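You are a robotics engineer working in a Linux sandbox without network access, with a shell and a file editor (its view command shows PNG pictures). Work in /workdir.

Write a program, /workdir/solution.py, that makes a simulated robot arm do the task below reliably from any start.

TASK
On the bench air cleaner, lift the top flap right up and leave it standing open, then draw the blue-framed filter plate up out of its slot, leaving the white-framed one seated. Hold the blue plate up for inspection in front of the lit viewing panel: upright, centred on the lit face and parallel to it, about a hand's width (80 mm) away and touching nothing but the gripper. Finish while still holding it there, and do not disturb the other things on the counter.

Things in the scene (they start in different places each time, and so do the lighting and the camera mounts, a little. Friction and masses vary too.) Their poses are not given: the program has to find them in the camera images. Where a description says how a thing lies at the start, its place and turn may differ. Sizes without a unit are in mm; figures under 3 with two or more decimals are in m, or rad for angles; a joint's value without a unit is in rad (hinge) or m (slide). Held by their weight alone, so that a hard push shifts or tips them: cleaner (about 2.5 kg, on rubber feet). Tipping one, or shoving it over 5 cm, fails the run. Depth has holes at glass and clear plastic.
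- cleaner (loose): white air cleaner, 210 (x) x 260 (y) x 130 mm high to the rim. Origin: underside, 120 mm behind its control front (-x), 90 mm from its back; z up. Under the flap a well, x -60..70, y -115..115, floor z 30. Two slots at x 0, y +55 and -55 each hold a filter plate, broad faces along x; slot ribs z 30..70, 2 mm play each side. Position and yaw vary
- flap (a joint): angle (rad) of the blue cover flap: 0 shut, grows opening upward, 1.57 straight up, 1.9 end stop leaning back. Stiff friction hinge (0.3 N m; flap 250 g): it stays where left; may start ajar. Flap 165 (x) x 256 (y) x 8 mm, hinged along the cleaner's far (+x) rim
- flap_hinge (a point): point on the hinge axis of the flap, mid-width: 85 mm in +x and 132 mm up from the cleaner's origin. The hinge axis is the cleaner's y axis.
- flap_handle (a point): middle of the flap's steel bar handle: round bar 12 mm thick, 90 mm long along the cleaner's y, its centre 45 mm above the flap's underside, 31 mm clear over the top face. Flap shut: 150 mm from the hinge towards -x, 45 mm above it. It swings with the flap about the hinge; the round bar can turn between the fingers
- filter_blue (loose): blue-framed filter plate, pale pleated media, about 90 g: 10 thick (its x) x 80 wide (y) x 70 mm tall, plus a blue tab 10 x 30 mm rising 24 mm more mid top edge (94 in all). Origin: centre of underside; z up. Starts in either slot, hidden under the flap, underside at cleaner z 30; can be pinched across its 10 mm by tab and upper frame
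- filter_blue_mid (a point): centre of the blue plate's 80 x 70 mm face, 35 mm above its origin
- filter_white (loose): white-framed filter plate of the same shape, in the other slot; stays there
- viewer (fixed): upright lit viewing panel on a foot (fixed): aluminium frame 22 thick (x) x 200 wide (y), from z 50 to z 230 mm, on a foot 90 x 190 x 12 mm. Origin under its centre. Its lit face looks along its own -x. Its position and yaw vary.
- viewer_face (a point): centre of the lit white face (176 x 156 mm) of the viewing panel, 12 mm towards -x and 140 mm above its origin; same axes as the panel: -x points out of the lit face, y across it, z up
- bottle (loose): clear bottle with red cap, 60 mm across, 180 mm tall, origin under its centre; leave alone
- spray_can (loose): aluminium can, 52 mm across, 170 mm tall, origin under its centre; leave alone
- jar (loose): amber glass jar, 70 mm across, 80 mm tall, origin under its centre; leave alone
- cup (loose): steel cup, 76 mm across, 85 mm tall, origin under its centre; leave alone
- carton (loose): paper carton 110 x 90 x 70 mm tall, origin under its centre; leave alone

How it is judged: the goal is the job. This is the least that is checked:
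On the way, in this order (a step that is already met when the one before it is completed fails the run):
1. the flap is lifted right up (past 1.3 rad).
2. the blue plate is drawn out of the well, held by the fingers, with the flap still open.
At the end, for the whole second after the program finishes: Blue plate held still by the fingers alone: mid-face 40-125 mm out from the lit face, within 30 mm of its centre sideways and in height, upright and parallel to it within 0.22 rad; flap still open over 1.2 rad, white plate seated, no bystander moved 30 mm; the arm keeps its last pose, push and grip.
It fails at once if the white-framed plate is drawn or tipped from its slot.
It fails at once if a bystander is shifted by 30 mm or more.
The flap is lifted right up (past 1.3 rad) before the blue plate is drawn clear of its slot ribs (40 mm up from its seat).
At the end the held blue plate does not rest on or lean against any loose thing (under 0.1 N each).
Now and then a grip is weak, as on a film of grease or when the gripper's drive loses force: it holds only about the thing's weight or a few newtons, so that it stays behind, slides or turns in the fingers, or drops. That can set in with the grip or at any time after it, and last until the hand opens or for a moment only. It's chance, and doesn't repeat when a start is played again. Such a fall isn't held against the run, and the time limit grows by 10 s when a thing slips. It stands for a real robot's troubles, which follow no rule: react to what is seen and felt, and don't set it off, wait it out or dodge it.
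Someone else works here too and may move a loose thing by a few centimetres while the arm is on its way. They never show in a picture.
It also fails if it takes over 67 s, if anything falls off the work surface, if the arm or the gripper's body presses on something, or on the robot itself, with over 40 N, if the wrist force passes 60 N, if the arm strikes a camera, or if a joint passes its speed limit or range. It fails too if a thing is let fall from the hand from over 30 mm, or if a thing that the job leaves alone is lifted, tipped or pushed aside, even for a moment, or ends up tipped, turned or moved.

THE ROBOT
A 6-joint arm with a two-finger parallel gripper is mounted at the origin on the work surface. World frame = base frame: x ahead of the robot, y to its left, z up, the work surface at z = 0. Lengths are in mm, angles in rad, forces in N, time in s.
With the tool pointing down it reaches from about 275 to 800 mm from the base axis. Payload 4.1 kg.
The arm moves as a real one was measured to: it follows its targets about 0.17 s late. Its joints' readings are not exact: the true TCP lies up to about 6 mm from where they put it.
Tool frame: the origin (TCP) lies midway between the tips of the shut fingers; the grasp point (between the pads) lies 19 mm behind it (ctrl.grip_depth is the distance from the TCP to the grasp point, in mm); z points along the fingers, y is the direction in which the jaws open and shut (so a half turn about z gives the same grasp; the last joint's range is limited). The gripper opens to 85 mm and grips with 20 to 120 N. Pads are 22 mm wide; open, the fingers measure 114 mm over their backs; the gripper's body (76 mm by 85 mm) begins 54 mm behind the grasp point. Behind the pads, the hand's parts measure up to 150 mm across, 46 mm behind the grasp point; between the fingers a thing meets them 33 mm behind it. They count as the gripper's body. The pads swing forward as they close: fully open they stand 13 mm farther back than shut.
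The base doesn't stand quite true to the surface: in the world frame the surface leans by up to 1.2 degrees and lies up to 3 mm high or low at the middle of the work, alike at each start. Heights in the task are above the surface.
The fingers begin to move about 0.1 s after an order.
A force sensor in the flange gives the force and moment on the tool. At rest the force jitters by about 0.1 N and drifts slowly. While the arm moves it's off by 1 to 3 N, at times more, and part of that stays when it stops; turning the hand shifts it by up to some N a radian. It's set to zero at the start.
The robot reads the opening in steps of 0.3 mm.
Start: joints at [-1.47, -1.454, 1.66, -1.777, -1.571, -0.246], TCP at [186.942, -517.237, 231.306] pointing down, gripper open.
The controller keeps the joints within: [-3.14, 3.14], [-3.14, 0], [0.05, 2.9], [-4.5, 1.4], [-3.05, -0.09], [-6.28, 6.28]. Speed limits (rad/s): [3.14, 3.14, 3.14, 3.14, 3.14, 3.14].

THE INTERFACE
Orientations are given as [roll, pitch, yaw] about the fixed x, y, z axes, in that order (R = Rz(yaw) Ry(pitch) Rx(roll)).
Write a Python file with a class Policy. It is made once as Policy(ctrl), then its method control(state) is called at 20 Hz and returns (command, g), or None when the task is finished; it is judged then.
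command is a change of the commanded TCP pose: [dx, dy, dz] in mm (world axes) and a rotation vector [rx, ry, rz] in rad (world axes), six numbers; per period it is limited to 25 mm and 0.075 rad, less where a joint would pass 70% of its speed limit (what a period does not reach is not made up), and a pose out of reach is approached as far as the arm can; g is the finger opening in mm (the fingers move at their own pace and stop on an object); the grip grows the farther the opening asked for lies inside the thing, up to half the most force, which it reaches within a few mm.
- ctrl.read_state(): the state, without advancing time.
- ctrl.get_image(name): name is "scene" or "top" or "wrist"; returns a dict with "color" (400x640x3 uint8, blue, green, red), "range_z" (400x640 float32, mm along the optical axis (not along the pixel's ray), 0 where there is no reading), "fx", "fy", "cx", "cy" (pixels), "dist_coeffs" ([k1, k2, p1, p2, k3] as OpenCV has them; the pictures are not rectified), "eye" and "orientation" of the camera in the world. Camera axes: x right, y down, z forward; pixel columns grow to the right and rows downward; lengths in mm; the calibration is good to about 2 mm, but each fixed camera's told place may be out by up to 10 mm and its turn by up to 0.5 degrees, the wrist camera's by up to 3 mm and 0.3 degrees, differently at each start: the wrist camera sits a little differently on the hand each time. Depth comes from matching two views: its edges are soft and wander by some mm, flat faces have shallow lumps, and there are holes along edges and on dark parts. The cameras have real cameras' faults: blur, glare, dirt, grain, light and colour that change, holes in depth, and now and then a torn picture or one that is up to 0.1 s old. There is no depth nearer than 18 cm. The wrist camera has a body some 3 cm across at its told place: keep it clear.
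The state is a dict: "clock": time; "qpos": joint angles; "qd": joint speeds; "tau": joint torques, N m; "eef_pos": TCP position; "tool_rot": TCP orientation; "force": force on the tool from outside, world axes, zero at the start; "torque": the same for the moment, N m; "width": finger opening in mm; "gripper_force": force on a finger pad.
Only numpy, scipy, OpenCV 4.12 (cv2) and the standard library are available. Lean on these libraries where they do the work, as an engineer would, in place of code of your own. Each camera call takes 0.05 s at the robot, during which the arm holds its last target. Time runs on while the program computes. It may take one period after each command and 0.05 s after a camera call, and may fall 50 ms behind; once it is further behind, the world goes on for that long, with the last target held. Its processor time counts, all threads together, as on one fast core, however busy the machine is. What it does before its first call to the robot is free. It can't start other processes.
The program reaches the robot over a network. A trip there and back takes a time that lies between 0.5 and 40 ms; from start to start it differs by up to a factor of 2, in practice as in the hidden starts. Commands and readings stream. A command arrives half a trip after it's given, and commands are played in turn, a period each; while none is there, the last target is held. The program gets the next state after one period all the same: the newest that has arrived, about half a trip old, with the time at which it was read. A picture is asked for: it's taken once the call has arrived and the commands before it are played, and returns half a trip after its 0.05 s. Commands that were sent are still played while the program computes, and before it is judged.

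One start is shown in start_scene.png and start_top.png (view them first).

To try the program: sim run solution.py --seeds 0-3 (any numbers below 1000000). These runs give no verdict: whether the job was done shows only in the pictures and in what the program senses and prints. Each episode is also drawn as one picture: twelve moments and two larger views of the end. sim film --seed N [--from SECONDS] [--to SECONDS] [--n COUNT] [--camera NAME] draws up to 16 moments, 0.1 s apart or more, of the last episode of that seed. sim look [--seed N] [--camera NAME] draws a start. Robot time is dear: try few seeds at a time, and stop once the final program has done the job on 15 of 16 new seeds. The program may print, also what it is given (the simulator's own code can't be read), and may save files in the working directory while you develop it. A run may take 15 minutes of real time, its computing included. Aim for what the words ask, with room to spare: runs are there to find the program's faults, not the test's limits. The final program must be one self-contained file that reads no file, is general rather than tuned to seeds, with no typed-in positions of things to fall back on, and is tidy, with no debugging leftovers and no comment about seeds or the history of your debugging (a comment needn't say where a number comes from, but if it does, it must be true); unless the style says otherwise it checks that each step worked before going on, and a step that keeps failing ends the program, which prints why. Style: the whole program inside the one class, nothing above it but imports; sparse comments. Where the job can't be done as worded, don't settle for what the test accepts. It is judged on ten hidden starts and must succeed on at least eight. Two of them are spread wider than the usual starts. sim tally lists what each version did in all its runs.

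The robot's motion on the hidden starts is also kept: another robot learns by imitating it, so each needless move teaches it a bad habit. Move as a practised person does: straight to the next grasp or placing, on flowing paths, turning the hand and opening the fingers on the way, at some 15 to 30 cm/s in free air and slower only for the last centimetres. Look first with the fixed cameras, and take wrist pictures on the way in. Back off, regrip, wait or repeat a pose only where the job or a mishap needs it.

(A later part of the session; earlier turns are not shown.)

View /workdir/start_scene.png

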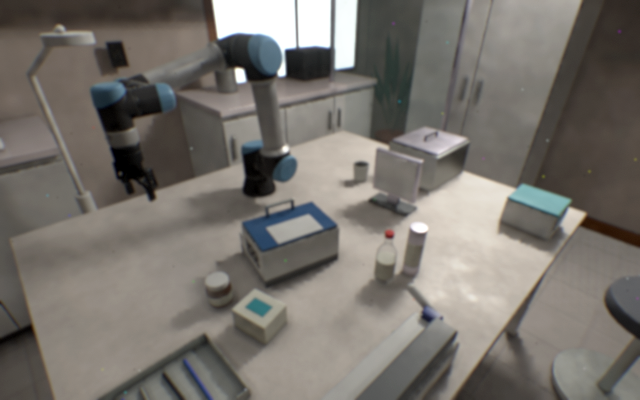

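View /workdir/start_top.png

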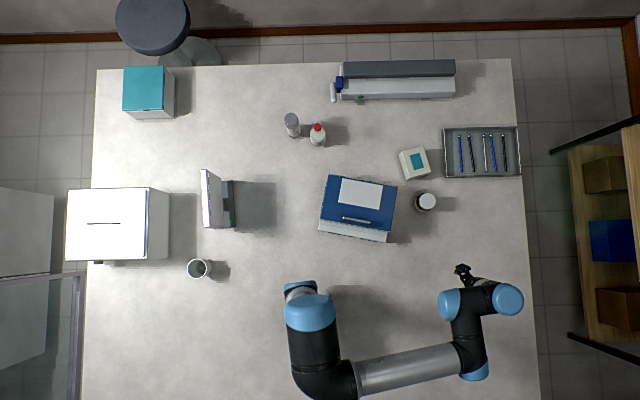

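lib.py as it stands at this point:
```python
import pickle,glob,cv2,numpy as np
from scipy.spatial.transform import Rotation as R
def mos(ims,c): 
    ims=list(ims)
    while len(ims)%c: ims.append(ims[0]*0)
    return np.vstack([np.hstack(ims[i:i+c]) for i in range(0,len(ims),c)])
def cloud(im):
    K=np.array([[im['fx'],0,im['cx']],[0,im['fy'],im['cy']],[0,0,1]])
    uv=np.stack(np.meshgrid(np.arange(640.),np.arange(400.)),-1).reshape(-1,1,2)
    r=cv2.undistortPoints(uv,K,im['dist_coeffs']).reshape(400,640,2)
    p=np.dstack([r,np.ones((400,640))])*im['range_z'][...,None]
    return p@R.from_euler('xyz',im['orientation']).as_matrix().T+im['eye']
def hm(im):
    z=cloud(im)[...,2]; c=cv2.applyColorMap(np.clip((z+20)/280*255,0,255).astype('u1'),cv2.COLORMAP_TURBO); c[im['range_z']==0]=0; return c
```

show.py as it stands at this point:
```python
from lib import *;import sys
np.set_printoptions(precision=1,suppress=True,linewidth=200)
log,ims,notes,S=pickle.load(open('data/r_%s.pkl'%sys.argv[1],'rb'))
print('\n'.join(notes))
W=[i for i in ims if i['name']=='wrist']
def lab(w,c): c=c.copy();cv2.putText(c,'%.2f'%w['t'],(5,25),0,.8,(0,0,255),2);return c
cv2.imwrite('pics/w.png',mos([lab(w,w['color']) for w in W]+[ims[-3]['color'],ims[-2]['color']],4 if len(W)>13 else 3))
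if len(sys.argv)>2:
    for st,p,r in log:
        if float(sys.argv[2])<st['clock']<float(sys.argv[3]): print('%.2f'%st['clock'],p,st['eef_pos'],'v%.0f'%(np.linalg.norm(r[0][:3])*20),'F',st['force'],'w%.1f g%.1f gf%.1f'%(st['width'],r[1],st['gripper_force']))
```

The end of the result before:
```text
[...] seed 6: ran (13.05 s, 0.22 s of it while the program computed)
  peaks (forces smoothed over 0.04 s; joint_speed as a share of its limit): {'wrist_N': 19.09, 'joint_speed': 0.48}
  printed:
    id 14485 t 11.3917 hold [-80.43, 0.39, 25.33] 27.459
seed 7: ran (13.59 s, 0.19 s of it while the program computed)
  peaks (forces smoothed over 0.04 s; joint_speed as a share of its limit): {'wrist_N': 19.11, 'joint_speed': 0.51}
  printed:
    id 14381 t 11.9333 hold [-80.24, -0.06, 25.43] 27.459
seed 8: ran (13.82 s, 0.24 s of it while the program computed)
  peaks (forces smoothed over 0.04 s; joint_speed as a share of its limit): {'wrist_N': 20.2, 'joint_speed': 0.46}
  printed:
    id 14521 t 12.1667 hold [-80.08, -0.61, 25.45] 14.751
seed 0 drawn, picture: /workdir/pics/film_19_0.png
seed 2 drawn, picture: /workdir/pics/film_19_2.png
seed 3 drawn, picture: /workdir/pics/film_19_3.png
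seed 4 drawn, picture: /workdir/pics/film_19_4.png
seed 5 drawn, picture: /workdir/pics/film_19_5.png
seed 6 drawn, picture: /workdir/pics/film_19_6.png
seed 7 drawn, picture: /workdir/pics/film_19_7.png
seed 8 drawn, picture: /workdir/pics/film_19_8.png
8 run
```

```bash
cd /workdir; cat > sum.py <<'E'
from lib import *;import sys
np.set_printoptions(precision=1,suppress=True,linewidth=200)
out=[]
for k in sys.argv[1:]:
    log,ims,notes,S=pickle.load(open('data/r_%s.pkl'%k,'rb'))
    print('==',k);print('\n'.join(n for n in notes if 'find_c' in n or 'find_v' in n or not n.startswith('0.00')))
    print(' gf',[(round(st['width'],1),int(st['gripper_force'])) for st,_,_ in log[::6] if st['gripper_force']>0])
    sc=ims[-3];v=S['viewer'];c=R.from_euler('xyz',sc['orientation']).inv().apply(v[:3]-sc['eye']);u,w=int(c[0]/c[2]*337+324),int(c[1]/c[2]*337+218)
    a=cv2.resize(sc['color'][w-55:w+70,u-110:u+50],(512,400),interpolation=cv2.INTER_CUBIC);a=cv2.convertScaleAbs(a,alpha=150/a.mean())
    t=np.hstack([a,ims[-1]['color'][:,120:568]]);cv2.putText(t,k,(5,25),0,.8,(0,0,255),2);out.append(t)
cv2.imwrite('pics/a.png',mos(out,2))
E
python3 sum.py 14350 14628 14627 14547 14435 14485 14381 14521; python3 show.py 14435 3 6.2 | grep gf
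```

View /workdir/pics/a.png

```text
== 14350
0.00 find_cleaner [[627.54, -45.8, 11.9, -0.26], 0.018] 133ms
0.00 find_viewer [663.81, 175.16, 154.13, 1.54] 89ms
0.00 find_viewer [658.83, 178.22, 153.85, 1.56] 100ms
2.48 fit_flap [[621.47, -42.42, 5.27, -0.24], -0.007] 28ms
2.75 fit_flap [[622.38, -43.6, 5.58, -0.25], -0.009] 26ms
2.98 fit_flap [[620.66, -43.62, 5.82, -0.24], -0.011] 28ms
6.11 fit_seated_plate [606.36, -96.08, 32.71, -0.23] 8ms
7.23 fit_seated_plate [607.09, -95.61, 32.75, -0.26] 8ms
7.71 fit_seated_plate [607.64, -95.43, 33.95, -0.23] 16ms
8.83 plan_carry [None, 235.575] 35ms
9.73 fit_viewer None 0ms
10.37 fit_viewer [661.06, 175.48, 153.99, 1.53] 4ms
10.79 fit_viewer [661.08, 176.31, 153.99, 1.55] 4ms
11.82 fit_viewer [661.07, 175.79, 153.99, 1.55] 3ms
 gf [(15.3, 1), (10.9, 23), (10.9, 23), (10.9, 23), (10.9, 23), (10.9, 22), (10.9, 22), (10.9, 22), (9.4, 58), (9.4, 58), (9.4, 58), (9.4, 58), (9.4, 58), (9.4, 58), (9.4, 58), (9.4, 58), (9.4, 58)]
== 14628
0.00 find_cleaner [[534.87, -55.18, 8.68, -0.2], 0.029] 147ms
0.00 find_viewer [547.32, 397.7, 150.74, 1.95] 107ms
0.00 find_viewer [539.6, 406.51, 148.14, 1.96] 96ms
2.24 fit_flap [[523.89, -55.23, 4.98, -0.2], 0.022] 28ms
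2.52 fit_flap [[525.09, -56.14, 5.57, -0.21], 0.02] 24ms
2.75 fit_flap [[524.72, -55.47, 5.74, -0.21], 0.018] 24ms
5.88 fit_seated_plate [538.39, -1.16, 35.61, -0.22] 8ms
6.96 fit_seated_plate [536.14, -0.41, 35.49, -0.2] 8ms
7.49 fit_seated_plate [537.52, -0.43, 35.4, -0.21] 12ms
8.62 plan_carry [[566.22, 140.18, 5.57], 235.572] 28ms
9.97 fit_viewer None 4ms
10.31 fit_viewer [542.93, 398.89, 149.44, 1.96] 4ms
10.54 fit_viewer [542.92, 398.93, 149.44, 1.96] 8ms
11.57 fit_viewer [542.74, 399.35, 149.44, 1.96] 2ms
 gf [(10.9, 23), (10.9, 23), (10.9, 23), (10.9, 23), (10.9, 22), (10.9, 22), (10.9, 22), (9.4, 59), (9.4, 58), (9.4, 58), (9.4, 58), (9.4, 58), (9.4, 58), (9.4, 58), (9.4, 58), (9.4, 58)]
== 14627
0.00 find_cleaner [[545.16, -228.25, 6.5, 0.05], 0.085] 155ms
0.00 find_viewer [580.56, 383.76, 142.75, 2.27] 84ms
0.00 find_viewer [574.76, 393.38, 134.05, 2.26] 92ms
1.69 fit_flap [[543.93, -222.69, 7.35, 0.05], 0.073] 28ms
1.98 fit_flap [[544.35, -223.45, 7.54, 0.04], 0.07] 24ms
2.27 fit_flap [[544.59, -222.37, 7.63, 0.04], 0.068] 20ms
5.37 fit_seated_plate [543.32, -166.66, 35.88, 0.03] 8ms
6.47 fit_seated_plate [542.01, -165.49, 36.26, 0.04] 8ms
7.02 fit_seated_plate [542.2, -166.46, 36.25, 0.04] 8ms
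8.21 plan_carry [[536.63, -22.53, 7.54], 237.536] 32ms
10.26 fit_viewer None 0ms
10.60 fit_viewer [580.6, 385.11, 138.4, 2.24] 4ms
10.84 fit_viewer [579.97, 385.91, 138.4, 2.25] 4ms
11.89 fit_viewer [579.59, 386.38, 138.4, 2.25] 4ms
 gf [(10.9, 22), (10.9, 22), (10.9, 23), (10.9, 22), (10.9, 21), (10.9, 21), (10.9, 21), (9.4, 59), (9.4, 58), (9.4, 58), (9.4, 58), (9.4, 58), (9.4, 58), (9.4, 58), (9.4, 58), (9.4, 58), (9.4, 58), (9.4, 58), (9.4, 58)]
== 14547
0.00 find_cleaner [[534.28, -176.58, -8.19, -0.22], 0.097] 142ms
0.00 find_viewer [597.95, 290.44, 134.96, 1.75] 100ms
0.00 find_viewer [602.41, 286.78, 153.98, 1.74] 84ms
1.86 fit_flap [[540.93, -178.02, 2.72, -0.21], 0.066] 32ms
2.18 fit_flap [[540.53, -179.48, 2.9, -0.21], 0.064] 24ms
2.41 fit_flap [[541.43, -178.67, 2.77, -0.21], 0.066] 16ms
5.48 fit_seated_plate [530.93, -232.66, 31.49, -0.19] 12ms
6.56 fit_seated_plate [530.96, -232.33, 31.13, -0.2] 11ms
7.08 fit_seated_plate [531.39, -232.49, 31.65, -0.21] 8ms
8.21 plan_carry [[583.04, 16.95, 2.77], 232.773] 24ms
10.01 fit_viewer None 4ms
10.33 fit_viewer [600.07, 289.32, 144.47, 1.73] 4ms
10.56 fit_viewer [600.03, 289.53, 144.47, 1.73] 4ms
11.53 fit_viewer [600.03, 289.54, 144.47, 1.73] 4ms
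 gf [(10.9, 23), (10.9, 24), (10.9, 24), (10.9, 24), (10.9, 23), (10.9, 23), (10.9, 23), (9.4, 58), (9.4, 58), (9.4, 58), (9.4, 58), (9.4, 58), (9.4, 58), (9.4, 58), (9.4, 58), (9.4, 58), (9.4, 58)]
== 14435
0.00 find_cleaner [[492.46, -145.0, 1.9, -0.11], 0.048] 107ms
0.00 find_viewer [543.28, 319.95, 144.28, 2.16] 102ms
0.00 find_viewer [544.41, 319.96, 142.91, 2.16] 79ms
1.77 fit_flap [[492.61, -150.06, 3.79, -0.11], 0.032] 39ms
2.07 fit_flap [[492.83, -150.44, 3.98, -0.11], 0.032] 28ms
2.31 fit_flap [[492.54, -149.38, 4.15, -0.11], 0.031] 28ms
5.41 fit_seated_plate [501.17, -94.1, 33.63, -0.11] 4ms
6.50 fit_seated_plate [499.21, -93.65, 32.72, -0.11] 16ms
7.05 fit_seated_plate [501.48, -94.2, 33.39, -0.11] 8ms
8.24 plan_carry [None, 233.979] 26ms
9.69 fit_viewer None 0ms
10.04 fit_viewer [542.0, 319.15, 143.6, 2.13] 4ms
10.28 fit_viewer [541.08, 320.61, 143.6, 2.15] 4ms
11.28 fit_viewer [540.63, 321.3, 143.6, 2.15] 4ms
 gf [(11.2, 14), (10.9, 23), (10.9, 23), (10.9, 23), (10.9, 23), (10.9, 22), (10.9, 23), (10.9, 23), (10.0, 0), (9.4, 58), (9.4, 58), (9.4, 58), (9.4, 58), (9.4, 58), (9.4, 58), (9.4, 58), (9.4, 58), (9.4, 58)]
== 14485
0.00 find_cleaner [[598.2, -45.25, 7.25, -0.06], 0.11] 145ms
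0.00 find_viewer [608.71, 293.78, 144.76, 2.1] 100ms
0.00 find_viewer [619.3, 302.3, 146.52, 2.11] 92ms
2.37 fit_flap [[599.06, -42.08, 8.23, -0.06], 0.122] 34ms
2.66 fit_flap [[598.61, -42.56, 8.52, -0.06], 0.12] 28ms
2.89 fit_flap [[600.1, -42.2, 8.72, -0.07], 0.116] 28ms
5.92 fit_seated_plate [602.26, 13.06, 37.0, -0.05] 8ms
7.06 fit_seated_plate [602.0, 13.24, 37.05, -0.06] 8ms
7.55 fit_seated_plate [602.18, 13.82, 37.42, -0.07] 8ms
8.68 plan_carry [None, 238.524] 32ms
9.63 fit_viewer None 0ms
10.07 fit_viewer None 0ms
10.40 fit_viewer [614.07, 297.95, 145.64, 2.1] 7ms
11.39 fit_viewer [613.84, 298.35, 145.64, 2.1] 5ms
 gf [(10.9, 22), (10.9, 22), (10.9, 23), (10.9, 22), (10.9, 21), (10.9, 21), (10.9, 21), (9.0, 59), (9.0, 58), (9.0, 58), (9.0, 58), (9.0, 58), (9.0, 58), (9.0, 58), (9.0, 58), (9.0, 58)]
== 14381
0.00 find_cleaner [[528.31, 32.38, 5.63, -0.13], 0.024] 132ms
0.00 find_viewer [521.9, 411.12, 145.21, 1.88] 88ms
0.00 find_viewer [532.68, 420.04, 150.94, 1.9] 84ms
2.45 fit_flap [[529.11, 35.37, 6.43, -0.14], 0.036] 28ms
2.78 fit_flap [[528.69, 34.56, 6.78, -0.13], 0.036] 24ms
3.02 fit_flap [[529.71, 34.97, 6.81, -0.14], 0.036] 28ms
6.11 fit_seated_plate [526.24, -19.01, 36.09, -0.13] 14ms
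7.20 fit_seated_plate [525.94, -18.57, 35.82, -0.12] 4ms
7.73 fit_seated_plate [526.41, -18.95, 35.81, -0.13] 8ms
8.87 plan_carry [None, 236.781] 27ms
10.32 fit_viewer None 0ms
10.71 fit_viewer [527.55, 414.79, 148.08, 1.9] 4ms
10.94 fit_viewer [527.52, 414.88, 148.08, 1.9] 5ms
11.93 fit_viewer [527.45, 415.1, 148.08, 1.9] 4ms
 gf [(10.9, 23), (10.9, 22), (10.9, 22), (10.9, 22), (10.9, 22), (10.9, 22), (10.9, 23), (9.4, 59), (10.0, 1)]
== 14521
0.00 find_cleaner [[559.89, 48.59, 12.9, 0.14], 0.046] 155ms
0.00 find_viewer [425.2, 262.11, 155.31, 1.79] 88ms
0.00 find_viewer [438.66, 266.78, 134.44, 1.76] 106ms
2.55 fit_flap [[560.28, 54.08, 5.81, 0.15], 0.035] 39ms
2.88 fit_flap [[559.82, 52.66, 6.21, 0.15], 0.034] 24ms
3.12 fit_flap [[559.91, 54.48, 6.59, 0.15], 0.033] 20ms
6.20 fit_seated_plate [570.02, 1.58, 36.23, 0.14] 12ms
7.29 fit_seated_plate [569.67, 0.96, 35.58, 0.15] 8ms
7.83 fit_seated_plate [570.41, 1.51, 35.56, 0.15] 12ms
8.96 plan_carry [None, 236.213] 32ms
9.96 fit_viewer None 4ms
10.70 fit_viewer [431.05, 268.79, 144.87, 1.77] 8ms
11.13 fit_viewer [431.02, 268.72, 144.87, 1.78] 4ms
12.17 fit_viewer [430.52, 268.69, 144.87, 1.77] 4ms
 gf [(10.9, 23), (10.9, 22), (10.9, 23), (10.9, 22), (10.9, 22), (10.9, 22), (10.9, 22), (9.4, 60), (10.0, 1)]
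3.01 [ 429.4 -142.3  170.5] [ 429.4 -142.4  178.6] v0 F [ 2.4 -0.9 -0.2] w39.6 g10.5 gf0.0
3.06 [ 429.4 -142.3  170.5] [ 429.4 -142.4  175.7] v0 F [ 2.1 -0.5 -0.3] w39.6 g10.5 gf0.0
3.11 [ 429.4 -142.3  170.5] [ 429.3 -142.3  173.5] v0 F [ 1.2  0.  -0.1] w39.0 g10.5 gf0.0
3.16 [ 429.4 -142.3  170.5] [ 429.3 -142.3  172.2] v0 F [ 2.1 -1.2  0.5] w32.4 g10.5 gf0.0
3.21 [ 429.4 -142.3  170.5] [ 429.3 -142.3  171.5] v0 F [ 1.9 -0.8  0.2] w25.0 g10.5 gf0.0
3.26 [ 429.4 -142.3  170.5] [ 429.4 -142.3  171. ] v0 F [ 1.4 -0.5  0.5] w17.5 g10.5 gf0.0
3.31 [ 429.4 -142.3  170.5] [ 429.9 -142.4  171. ] v0 F [ 1.8 -0.7 -2.8] w11.2 g10.5 gf14.5
3.36 [ 429.4 -142.3  170.5] [ 429.5 -142.3  170.7] v0 F [ 3.4 -0.6 -0.2] w10.9 g10.5 gf23.7
3.41 [ 429.7 -142.4  171.5] [ 429.5 -142.3  170.7] v20 F [ 2.8 -0.6 -0.1] w10.9 g10.5 gf23.7
3.46 [ 430.3 -142.4  173.4] [ 429.5 -142.3  170.6] v40 F [ 3.  -0.6 -0.2] w10.9 g10.5 gf23.7
3.51 [ 431.4 -142.6  176.2] [ 429.5 -142.3  170.6] v60 F [ 3.2 -0.6 -0.7] w10.9 g10.5 gf23.7
3.56 [ 432.8 -142.7  179.9] [ 429.5 -142.3  170.7] v80 F [ 3.9 -1.6 -4.9] w10.9 g10.5 gf23.5
3.61 [ 434.8 -142.9  184.5] [ 429.7 -142.3  171.3] v100 F [ 3.8 -1.6 -5. ] w10.9 g10.5 gf23.5
3.66 [ 437.3 -143.2  190. ] [ 430.1 -142.3  172.5] v120 F [ 3.6 -1.5 -6. ] w10.9 g10.5 gf23.5
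3.71 [ 440.5 -143.6  196.2] [ 430.8 -142.4  174.5] v140 F [ 3.8 -1.2 -5.7] w10.9 g10.5 gf23.5
3.76 [ 444.5 -144.   203.1] [ 431.9 -142.5  177.4] v160 F [ 1.6 -1.8 -6.5] w10.9 g10.5 gf23.4
3.81 [ 449.1 -144.5  210.2] [ 433.3 -142.7  181.1] v170 F [ 0.1 -0.5 -5.8] w10.9 g10.5 gf23.5
3.86 [ 454.1 -145.1  217.1] [ 435.3 -142.9  185.6] v170 F [-3.2  0.1 -4. ] w10.9 g10.5 gf23.5
3.91 [ 459.4 -145.7  223.7] [ 437.8 -143.2  190.9] v170 F [-7.   1.2 -2.5] w10.9 g10.5 gf23.7
3.96 [ 465.  -146.3  230.1] [ 441.  -143.5  196.9] v170 F [-9.7  2.1  0.7] w10.9 g10.5 gf23.7
4.01 [ 470.9 -147.   236.1] [ 444.9 -144.   203.4] v170 F [-7.6  2.2  0.4] w10.9 g10.5 gf23.7
4.06 [ 477.1 -147.7  241.9] [ 449.4 -144.6  210.1] v170 F [-8.8  2.4  1.6] w10.9 g10.5 gf23.5
4.11 [ 483.7 -148.4  247.3] [ 454.3 -145.1  216.7] v170 F [-9.7  2.3  2.1] w10.9 g10.5 gf23.5
4.16 [ 490.5 -149.2  252.3] [ 459.5 -145.7  223.3] v170 F [-9.9  2.7  2.2] w10.9 g10.5 gf23.5
4.21 [ 497.5 -149.9  257.1] [ 465.1 -146.4  229.6] v170 F [-9.3  2.7  4.7] w10.9 g10.5 gf23.5
4.26 [ 504.8 -150.8  261.4] [ 471.  -147.1  235.7] v170 F [-9.8  4.8  6.6] w10.9 g10.5 gf23.5
4.31 [ 512.2 -151.6  265.4] [ 477.2 -147.8  241.5] v170 F [-11.4   3.3   8. ] w10.9 g10.5 gf23.4
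4.36 [ 519.9 -152.4  269.1] [ 483.7 -148.5  247. ] v170 F [-10.9   4.2  10.3] w10.9 g10.5 gf23.5
4.41 [ 527.7 -153.3  272.4] [ 490.5 -149.3  252.2] v171 F [-11.1   4.7  12.6] w10.9 g10.5 gf23.6
4.46 [ 535.6 -154.2  275.4] [ 497.5 -150.1  257.2] v171 F [-12.4   6.5  14.9] w10.9 g10.5 gf23.7
4.51 [ 543.8 -155.1  277.9] [ 504.8 -150.9  261.7] v171 F [-12.7   5.1  15.6] w10.9 g10.5 gf23.7
4.56 [ 552.  -156.   279.7] [ 512.3 -151.7  265.9] v170 F [-7.5  3.7 10.6] w10.9 g10.5 gf23.1
4.61 [ 560.4 -156.9  281. ] [ 520.  -152.5  269.5] v170 F [-8.1  4.1 10.4] w10.9 g10.5 gf23.3
4.66 [ 568.8 -157.9  281.8] [ 527.8 -153.4  272.7] v170 F [-5.2  3.3  9.4] w10.9 g10.5 gf23.2
4.71 [ 577.2 -158.8  282. ] [ 535.8 -154.3  275.5] v170 F [-4.7  3.1  5.4] w10.9 g10.5 gf22.7
4.76 [ 585.7 -159.8  281.7] [ 543.9 -155.2  277.8] v170 F [-4.4  3.6  7.3] w10.9 g10.5 gf23.1
4.81 [ 594.1 -160.7  280.9] [ 552.2 -156.1  279.5] v170 F [-3.5  2.1  2.4] w10.9 g10.5 gf22.3
4.86 [ 602.4 -161.6  279.7] [ 560.5 -157.   280.8] v170 F [-3.2  2.6  4.9] w10.9 g10.5 gf22.5
4.91 [ 610.5 -162.5  278. ] [ 568.9 -158.   281.5] v165 F [-2.5  2.9  4.6] w10.9 g10.5 gf22.6
4.96 [ 617.4 -163.3  276.3] [ 577.2 -158.9  281.7] v143 F [-2.5  2.9  3.8] w10.9 g10.5 gf22.9
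5.01 [ 623.1 -164.   274.5] [ 585.7 -159.8  281.4] v121 F [-2.7  3.   4.6] w10.9 g10.5 gf23.1
5.06 [ 627.7 -164.5  272.9] [ 593.9 -160.7  280.6] v98 F [-1.   2.8  2. ] w10.9 g10.5 gf22.7
5.11 [ 631.1 -164.8  271.7] [ 602.  -161.6  279.4] v73 F [-0.4  2.9  4.5] w10.9 g10.5 gf23.3
5.16 [ 633.1 -165.1  270.9] [ 609.3 -162.4  278. ] v43 F [-0.   1.6  5.9] w10.9 g10.5 gf23.4
5.21 [ 633.1 -165.1  270.9] [ 615.8 -163.1  276.4] v0 F [-1.7  1.3  4.1] w10.9 g10.5 gf23.4
5.26 [ 633.1 -165.1  270.9] [ 621.2 -163.7  274.8] v0 F [0.6 1.7 3.5] w10.9 g10.5 gf23.5
5.31 [ 633.1 -165.1  270.9] [ 625.6 -164.2  273.3] v0 F [0.8 0.9 1.6] w10.9 g23.0 gf23.5
5.36 [ 633.1 -165.1  270.9] [ 628.7 -164.5  272.4] v0 F [0.2 1.5 3.4] w10.9 g23.0 gf23.5
5.41 [ 633.1 -165.1  272.7] [ 630.5 -164.7  271.8] v38 F [0.2 1.5 3.1] w10.9 g23.0 gf23.5
5.55 [ 633.1 -165.1  276.5] [ 632.6 -165.   271. ] v75 F [ 2.6 -1.  -0.8] w22.5 g23.0 gf0.0
5.60 [ 633.1 -165.1  282.1] [ 632.9 -165.   270.9] v112 F [ 2.4 -1.2 -0.7] w23.1 g23.0 gf0.0
5.65 [ 633.1 -165.1  289.6] [ 632.9 -165.   271.3] v150 F [ 1.6 -1.1 -1.4] w23.1 g23.0 gf0.0
5.70 [ 633.1 -165.1  299. ] [ 633.  -165.   272.5] v187 F [ 2.8 -1.1 -1.2] w23.1 g23.0 gf0.0
5.75 [ 632.9 -165.   310.2] [ 633.  -165.   275.1] v225 F [ 2.4  0.1 -0.9] w23.1 g23.0 gf0.0
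5.80 [ 631.2 -164.   319. ] [ 633.  -165.   279.2] v180 F [ 1.4 -1.2 -1.1] w23.1 g23.0 gf0.0
5.85 [ 627.7 -162.1  326.2] [ 633.1 -165.1  285.1] v165 F [ 2.9 -0.9  0.2] w23.1 g32.0 gf0.0
5.90 [ 622.3 -159.2  332. ] [ 633.1 -165.1  292.7] v168 F [ 2.1 -0.5 -0.5] w23.1 g32.0 gf0.0
5.95 [ 615.  -155.3  336.5] [ 632.8 -164.9  301.3] v189 F [ 2.2 -0.4  0.5] w23.1 g32.0 gf0.0
6.00 [ 605.3 -150.1  339.5] [ 631.6 -164.3  309.8] v227 F [ 2.8 -0.7  0.2] w23.4 g32.0 gf0.0
6.05 [ 594.  -144.   340.8] [ 629.1 -162.9  317.6] v260 F [ 4.4 -1.4 -0. ] w30.3 g32.0 gf0.0
6.10 [ 582.5 -137.8  341. ] [ 625.  -160.8  324.3] v260 F [ 1.9 -0.6  0.4] w31.8 g32.0 gf0.0
6.15 [ 571.1 -131.7  340.9] [ 619.2 -157.6  329.8] v260 F [ 3.  -0.8  0.6] w32.1 g32.0 gf0.0
```

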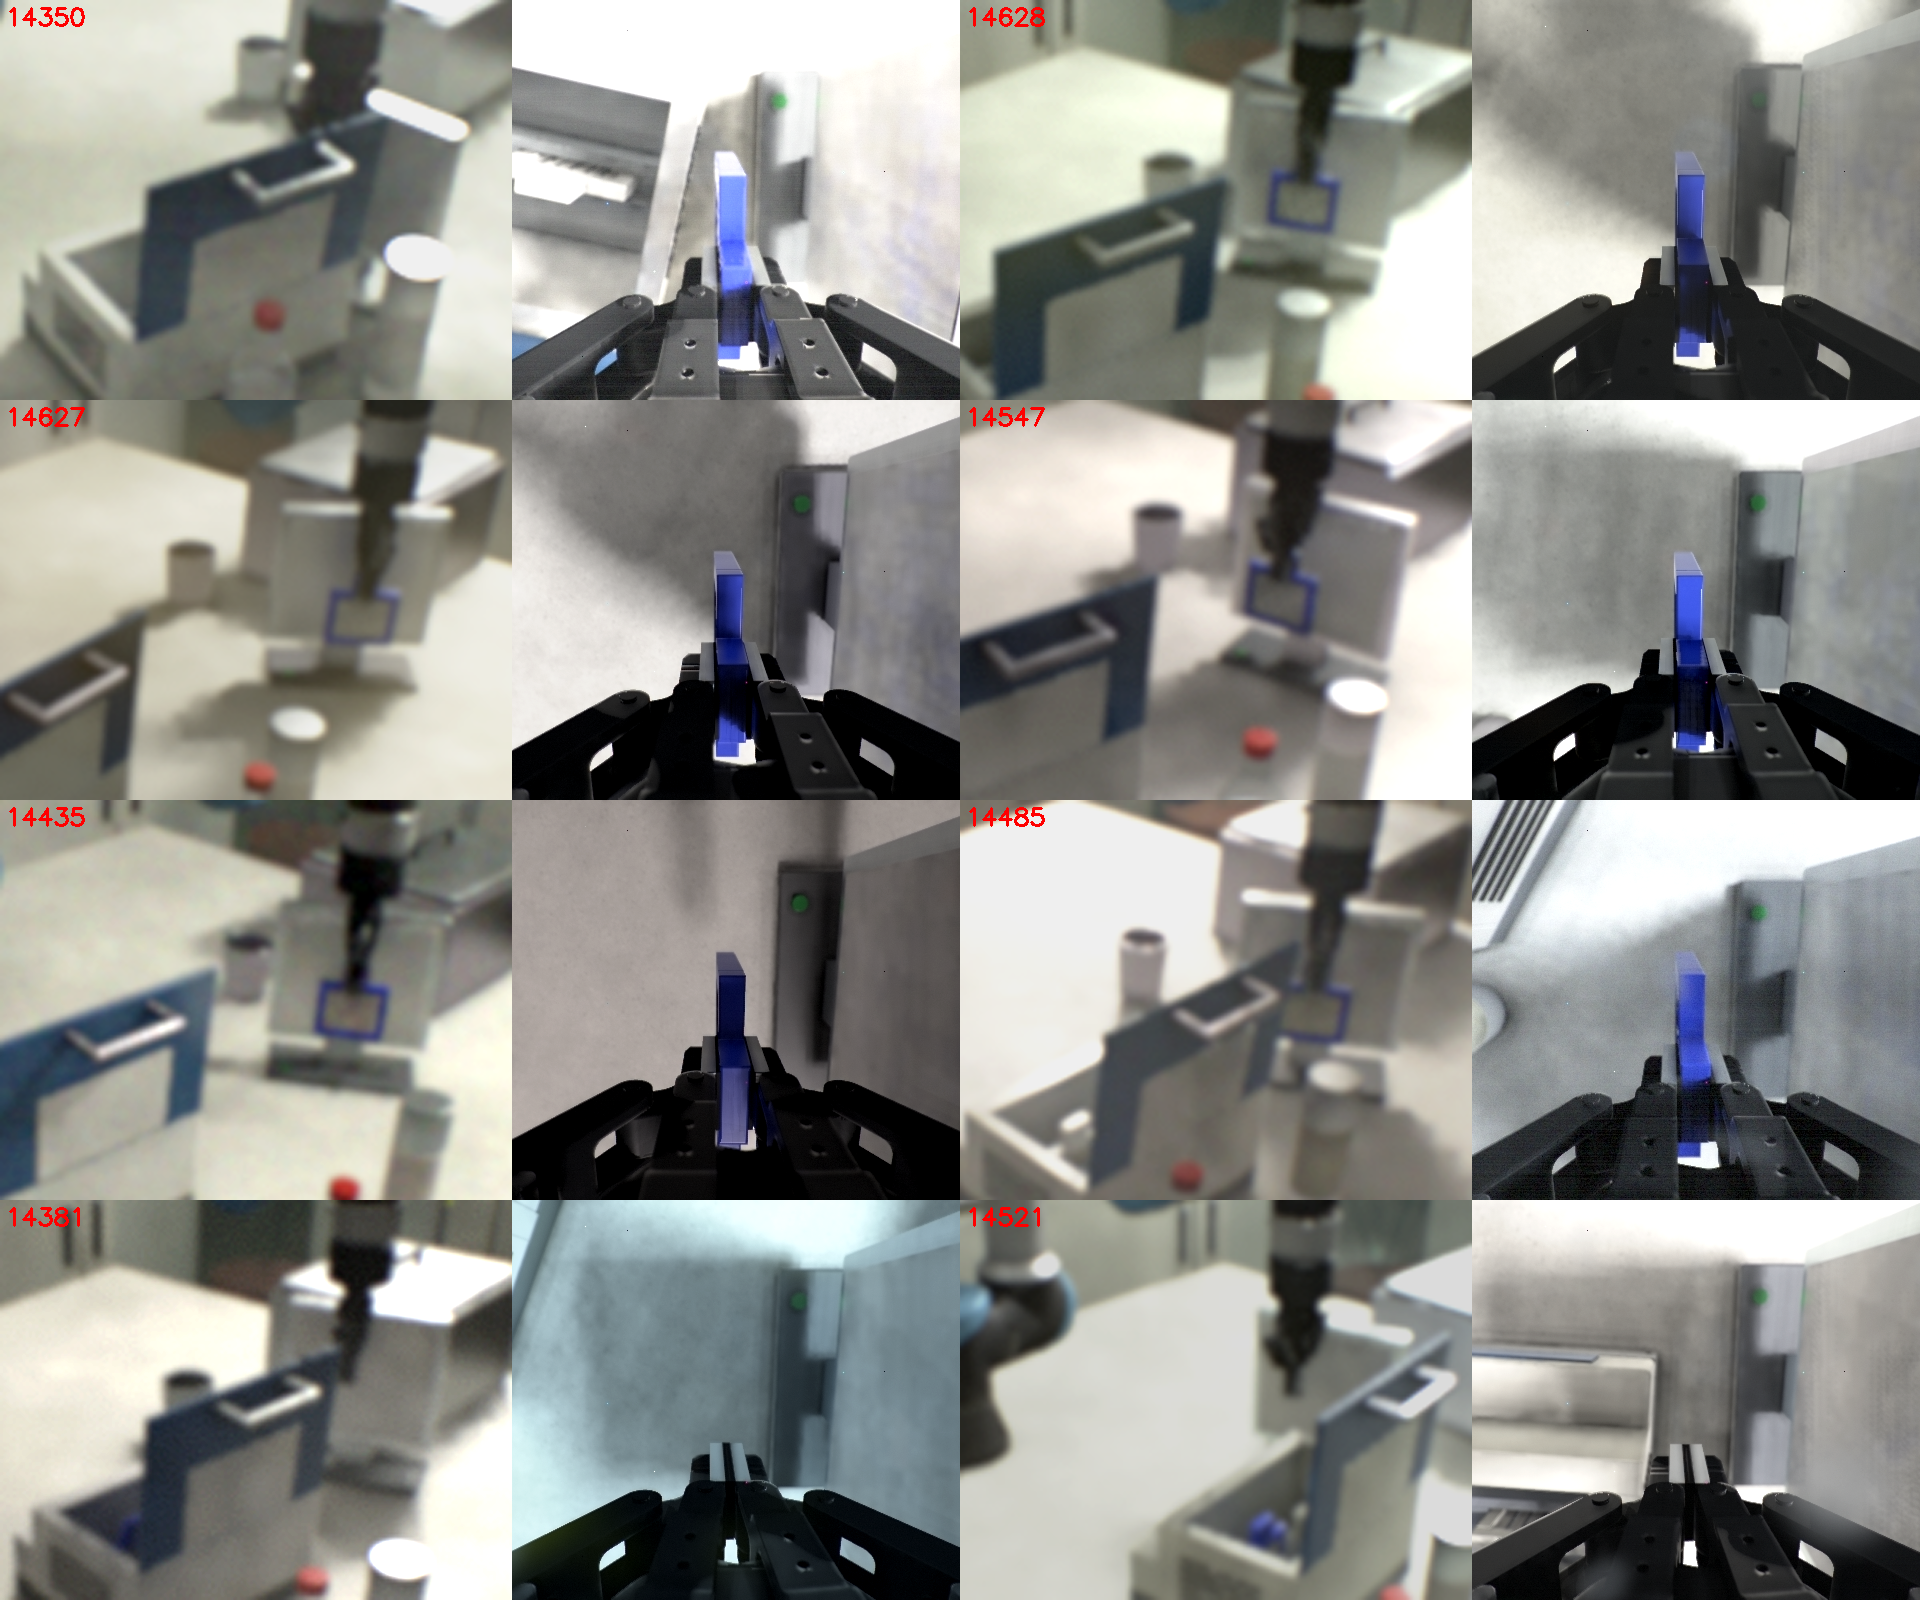

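```bash
cd /workdir; python3 show.py 14381 8.6 9.9 | grep gf; echo; python3 show.py 14521 8.7 10 | grep gf; sim film --seed 8 --from 8.8 --to 10.3 --n 12 --camera wrist
```

```text
8.62 [526.4 -18.9  95.8] [526.4 -18.9  98.5] v0 F [ 0.1 -1.3  0.2] w30.6 g0.0 gf0.0
8.67 [526.4 -18.9  95.8] [526.3 -18.9  97.3] v0 F [ 0.  -1.6  0.1] w23.7 g0.0 gf0.0
8.72 [526.4 -18.9  95.8] [526.3 -18.9  96.6] v0 F [ 0.4 -1.5 -0.2] w16.2 g0.0 gf0.0
8.77 [526.4 -18.9  95.8] [526.4 -18.9  96.3] v0 F [ 0.7 -2.3 11.3] w9.4 g0.0 gf58.9
8.82 [526.4 -18.9  95.8] [526.6 -19.   96.3] v0 F [-1.  -1.2  6.6] w9.4 g0.0 gf60.2
8.87 [526.4 -18.9  97.7] [526.6 -19.   96.3] v38 F [-1.4 -1.   7.1] w9.4 g0.0 gf60.3
8.92 [526.4 -18.9 101.4] [526.6 -19.   96.3] v75 F [-1.6 -1.1  7.5] w9.4 g0.0 gf60.4
8.97 [526.4 -18.9 107.1] [526.6 -19.   96.3] v112 F [ 0.4 -1.3  3.7] w9.4 g0.0 gf59.9
9.02 [526.4 -18.9 114.6] [526.4 -18.9  96.6] v150 F [ 0.1 -0.6 -1. ] w9.4 g0.0 gf59.3
9.07 [526.4 -18.9 123.9] [526.2 -18.9  97.8] v187 F [-0.1 -0.9 -2. ] w10.0 g0.0 gf10.2
9.12 [526.4 -18.9 135.2] [526.2 -18.9 100.6] v225 F [ 0.2 -1.5 -1.9] w10.0 g0.0 gf2.7
9.17 [526.4 -18.9 148.2] [526.2 -18.9 105.1] v260 F [ 1.  -1.2 -2.3] w10.0 g0.0 gf2.1
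9.22 [526.4 -18.9 161.2] [526.3 -18.9 111.2] v260 F [ 0.6 -2.  -2.5] w10.0 g0.0 gf1.7
9.27 [526.4 -18.9 174.2] [526.4 -18.9 119.1] v260 F [ 0.5 -1.5 -2.7] w10.0 g0.0 gf1.3
9.32 [526.4 -18.9 187.1] [526.5 -19.  128.8] v259 F [ 0.2 -1.6 -1.7] w10.0 g0.0 gf0.9
9.37 [526.4 -18.9 198.4] [526.7 -19.  139.8] v225 F [ 0.1 -1.8 -1. ] w5.0 g0.0 gf0.0
9.42 [526.4 -18.7 207.7] [526.9 -19.1 151.8] v187 F [-0.2 -1.3 -1. ] w0.3 g0.0 gf0.0
9.47 [526.6 -16.7 215.1] [527.  -19.1 164.1] v153 F [-0.3 -1.7 -1. ] w0.0 g0.0 gf0.0
9.52 [526.9 -12.3 221.4] [527.1 -19.1 176.3] v153 F [-0.4 -2.1 -0.1] w0.0 g0.0 gf0.0
9.57 [527.4  -5.4 226.7] [527.1 -19.  187.7] v174 F [ 0.1 -0.7  0.4] w0.0 g0.0 gf0.0
9.62 [528.1   4.2 231. ] [527.1 -18.4 197.9] v212 F [ 0.2 -1.1  0.8] w0.0 g0.0 gf0.0
9.67 [529.   16.3 234.1] [527.2 -16.6 206.6] v250 F [ 0.2 -2.5  0.4] w0.0 g0.0 gf0.0
9.72 [529.9  29.2 235.8] [527.4 -13.1 214.1] v260 F [-0.1 -2.9 -0.2] w0.0 g0.0 gf0.0
9.77 [530.8  42.1 236.6] [527.7  -7.5 220.4] v260 F [ 0.7 -3.  -0.1] w0.0 g0.0 gf0.0
9.82 [531.8  55.1 236.8] [528.3   0.2 225.6] v260 F [ 0.6 -3.3  0.5] w0.0 g0.0 gf0.0
9.87 [532.7  68.  236.8] [529.    9.9 229.6] v260 F [ 0.5 -1.2  0.2] w0.0 g0.0 gf0.0

8.71 [570.4   1.5  95.6] [570.4   1.5  98.1] v0 F [-0.4  1.7 -0.3] w30.6 g0.0 gf0.0
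8.76 [570.4   1.5  95.6] [570.3   1.5  97. ] v0 F [-0.6  2.5  0. ] w23.7 g0.0 gf0.0
8.81 [570.4   1.5  95.6] [570.3   1.5  96.3] v0 F [-0.4  2.1  0.3] w16.2 g0.0 gf0.0
8.86 [570.4   1.5  95.6] [570.4   1.5  96. ] v0 F [-0.5  3.1 11.5] w9.4 g0.0 gf59.4
8.91 [570.4   1.5  95.6] [570.6   1.5  96. ] v0 F [-2.   2.5  6. ] w9.4 g0.0 gf59.9
8.96 [570.4   1.5  97.4] [570.6   1.5  96. ] v38 F [-2.2  2.5  6.7] w9.4 g0.0 gf60.0
9.01 [570.4   1.5 101.2] [570.6   1.5  96. ] v75 F [-2.3  2.6  7. ] w9.4 g0.0 gf60.0
9.06 [570.4   1.5 106.8] [570.6   1.5  96. ] v112 F [-0.9  2.5  3.3] w9.4 g0.0 gf59.7
9.11 [570.4   1.5 114.3] [570.4   1.5  96.3] v150 F [-0.2  1.8 -0.9] w9.7 g0.0 gf31.0
9.16 [570.4   1.5 123.7] [570.2   1.5  97.6] v187 F [-0.5  1.6 -1.3] w10.0 g0.0 gf5.9
9.21 [570.4   1.5 134.9] [570.2   1.5 100.4] v225 F [-1.3  1.5 -1.9] w10.0 g0.0 gf2.9
9.26 [570.4   1.5 147.9] [570.2   1.5 104.8] v260 F [-1.4  2.7 -1.9] w10.0 g0.0 gf2.5
9.31 [570.4   1.5 160.9] [570.3   1.5 110.9] v260 F [-1.   1.5 -1.5] w10.0 g0.0 gf2.0
9.36 [570.4   1.5 173.9] [570.4   1.5 118.8] v260 F [-0.4  2.1 -0.4] w10.0 g0.0 gf1.5
9.41 [570.4   1.5 186.9] [570.5   1.5 128.5] v258 F [-0.6  1.6 -1.6] w10.0 g0.0 gf1.4
9.46 [570.4   1.5 197.9] [570.7   1.4 139.6] v221 F [-1.3  1.6 -1.6] w5.0 g0.0 gf0.0
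9.51 [570.3   1.7 207. ] [570.8   1.4 151.5] v183 F [-1.3  2.8 -0.9] w0.3 g0.0 gf0.0
9.56 [569.2   3.3 214.3] [571.    1.4 163.8] v151 F [-1.3  1.9 -0.1] w0.0 g0.0 gf0.0
9.61 [566.9   6.9 220.5] [571.    1.4 176. ] v150 F [-0.9  1.   0.4] w0.0 g0.0 gf0.0
9.66 [563.2  12.6 225.9] [571.    1.4 187.3] v174 F [-0.8  0.9  0.8] w0.0 g0.0 gf0.0
9.71 [557.9  20.7 230.3] [570.6   2.  197.3] v212 F [-0.7  0.4  1.2] w0.0 g0.0 gf0.0
9.76 [552.9  28.3 232.8] [569.6   3.4 206. ] v189 F [0.4 0.9 0.9] w0.0 g0.0 gf0.0
9.81 [548.5  35.  234.3] [567.7   6.3 213.4] v163 F [0.3 0.3 0.8] w0.0 g0.0 gf0.0
9.86 [544.4  41.2 235.2] [564.6  10.8 219.7] v148 F [-0.1  0.8  0.6] w0.0 g0.0 gf0.0
9.91 [539.8  48.4 235.8] [560.8  16.7 224.8] v173 F [-1.   0.9  0.8] w0.0 g0.0 gf0.0
9.96 [535.3  55.1 236.1] [556.6  23.1 228.5] v162 F [-0.1  2.2  0.5] w0.0 g0.0 gf0.0
picture: /workdir/pics/part_0_8.png
```

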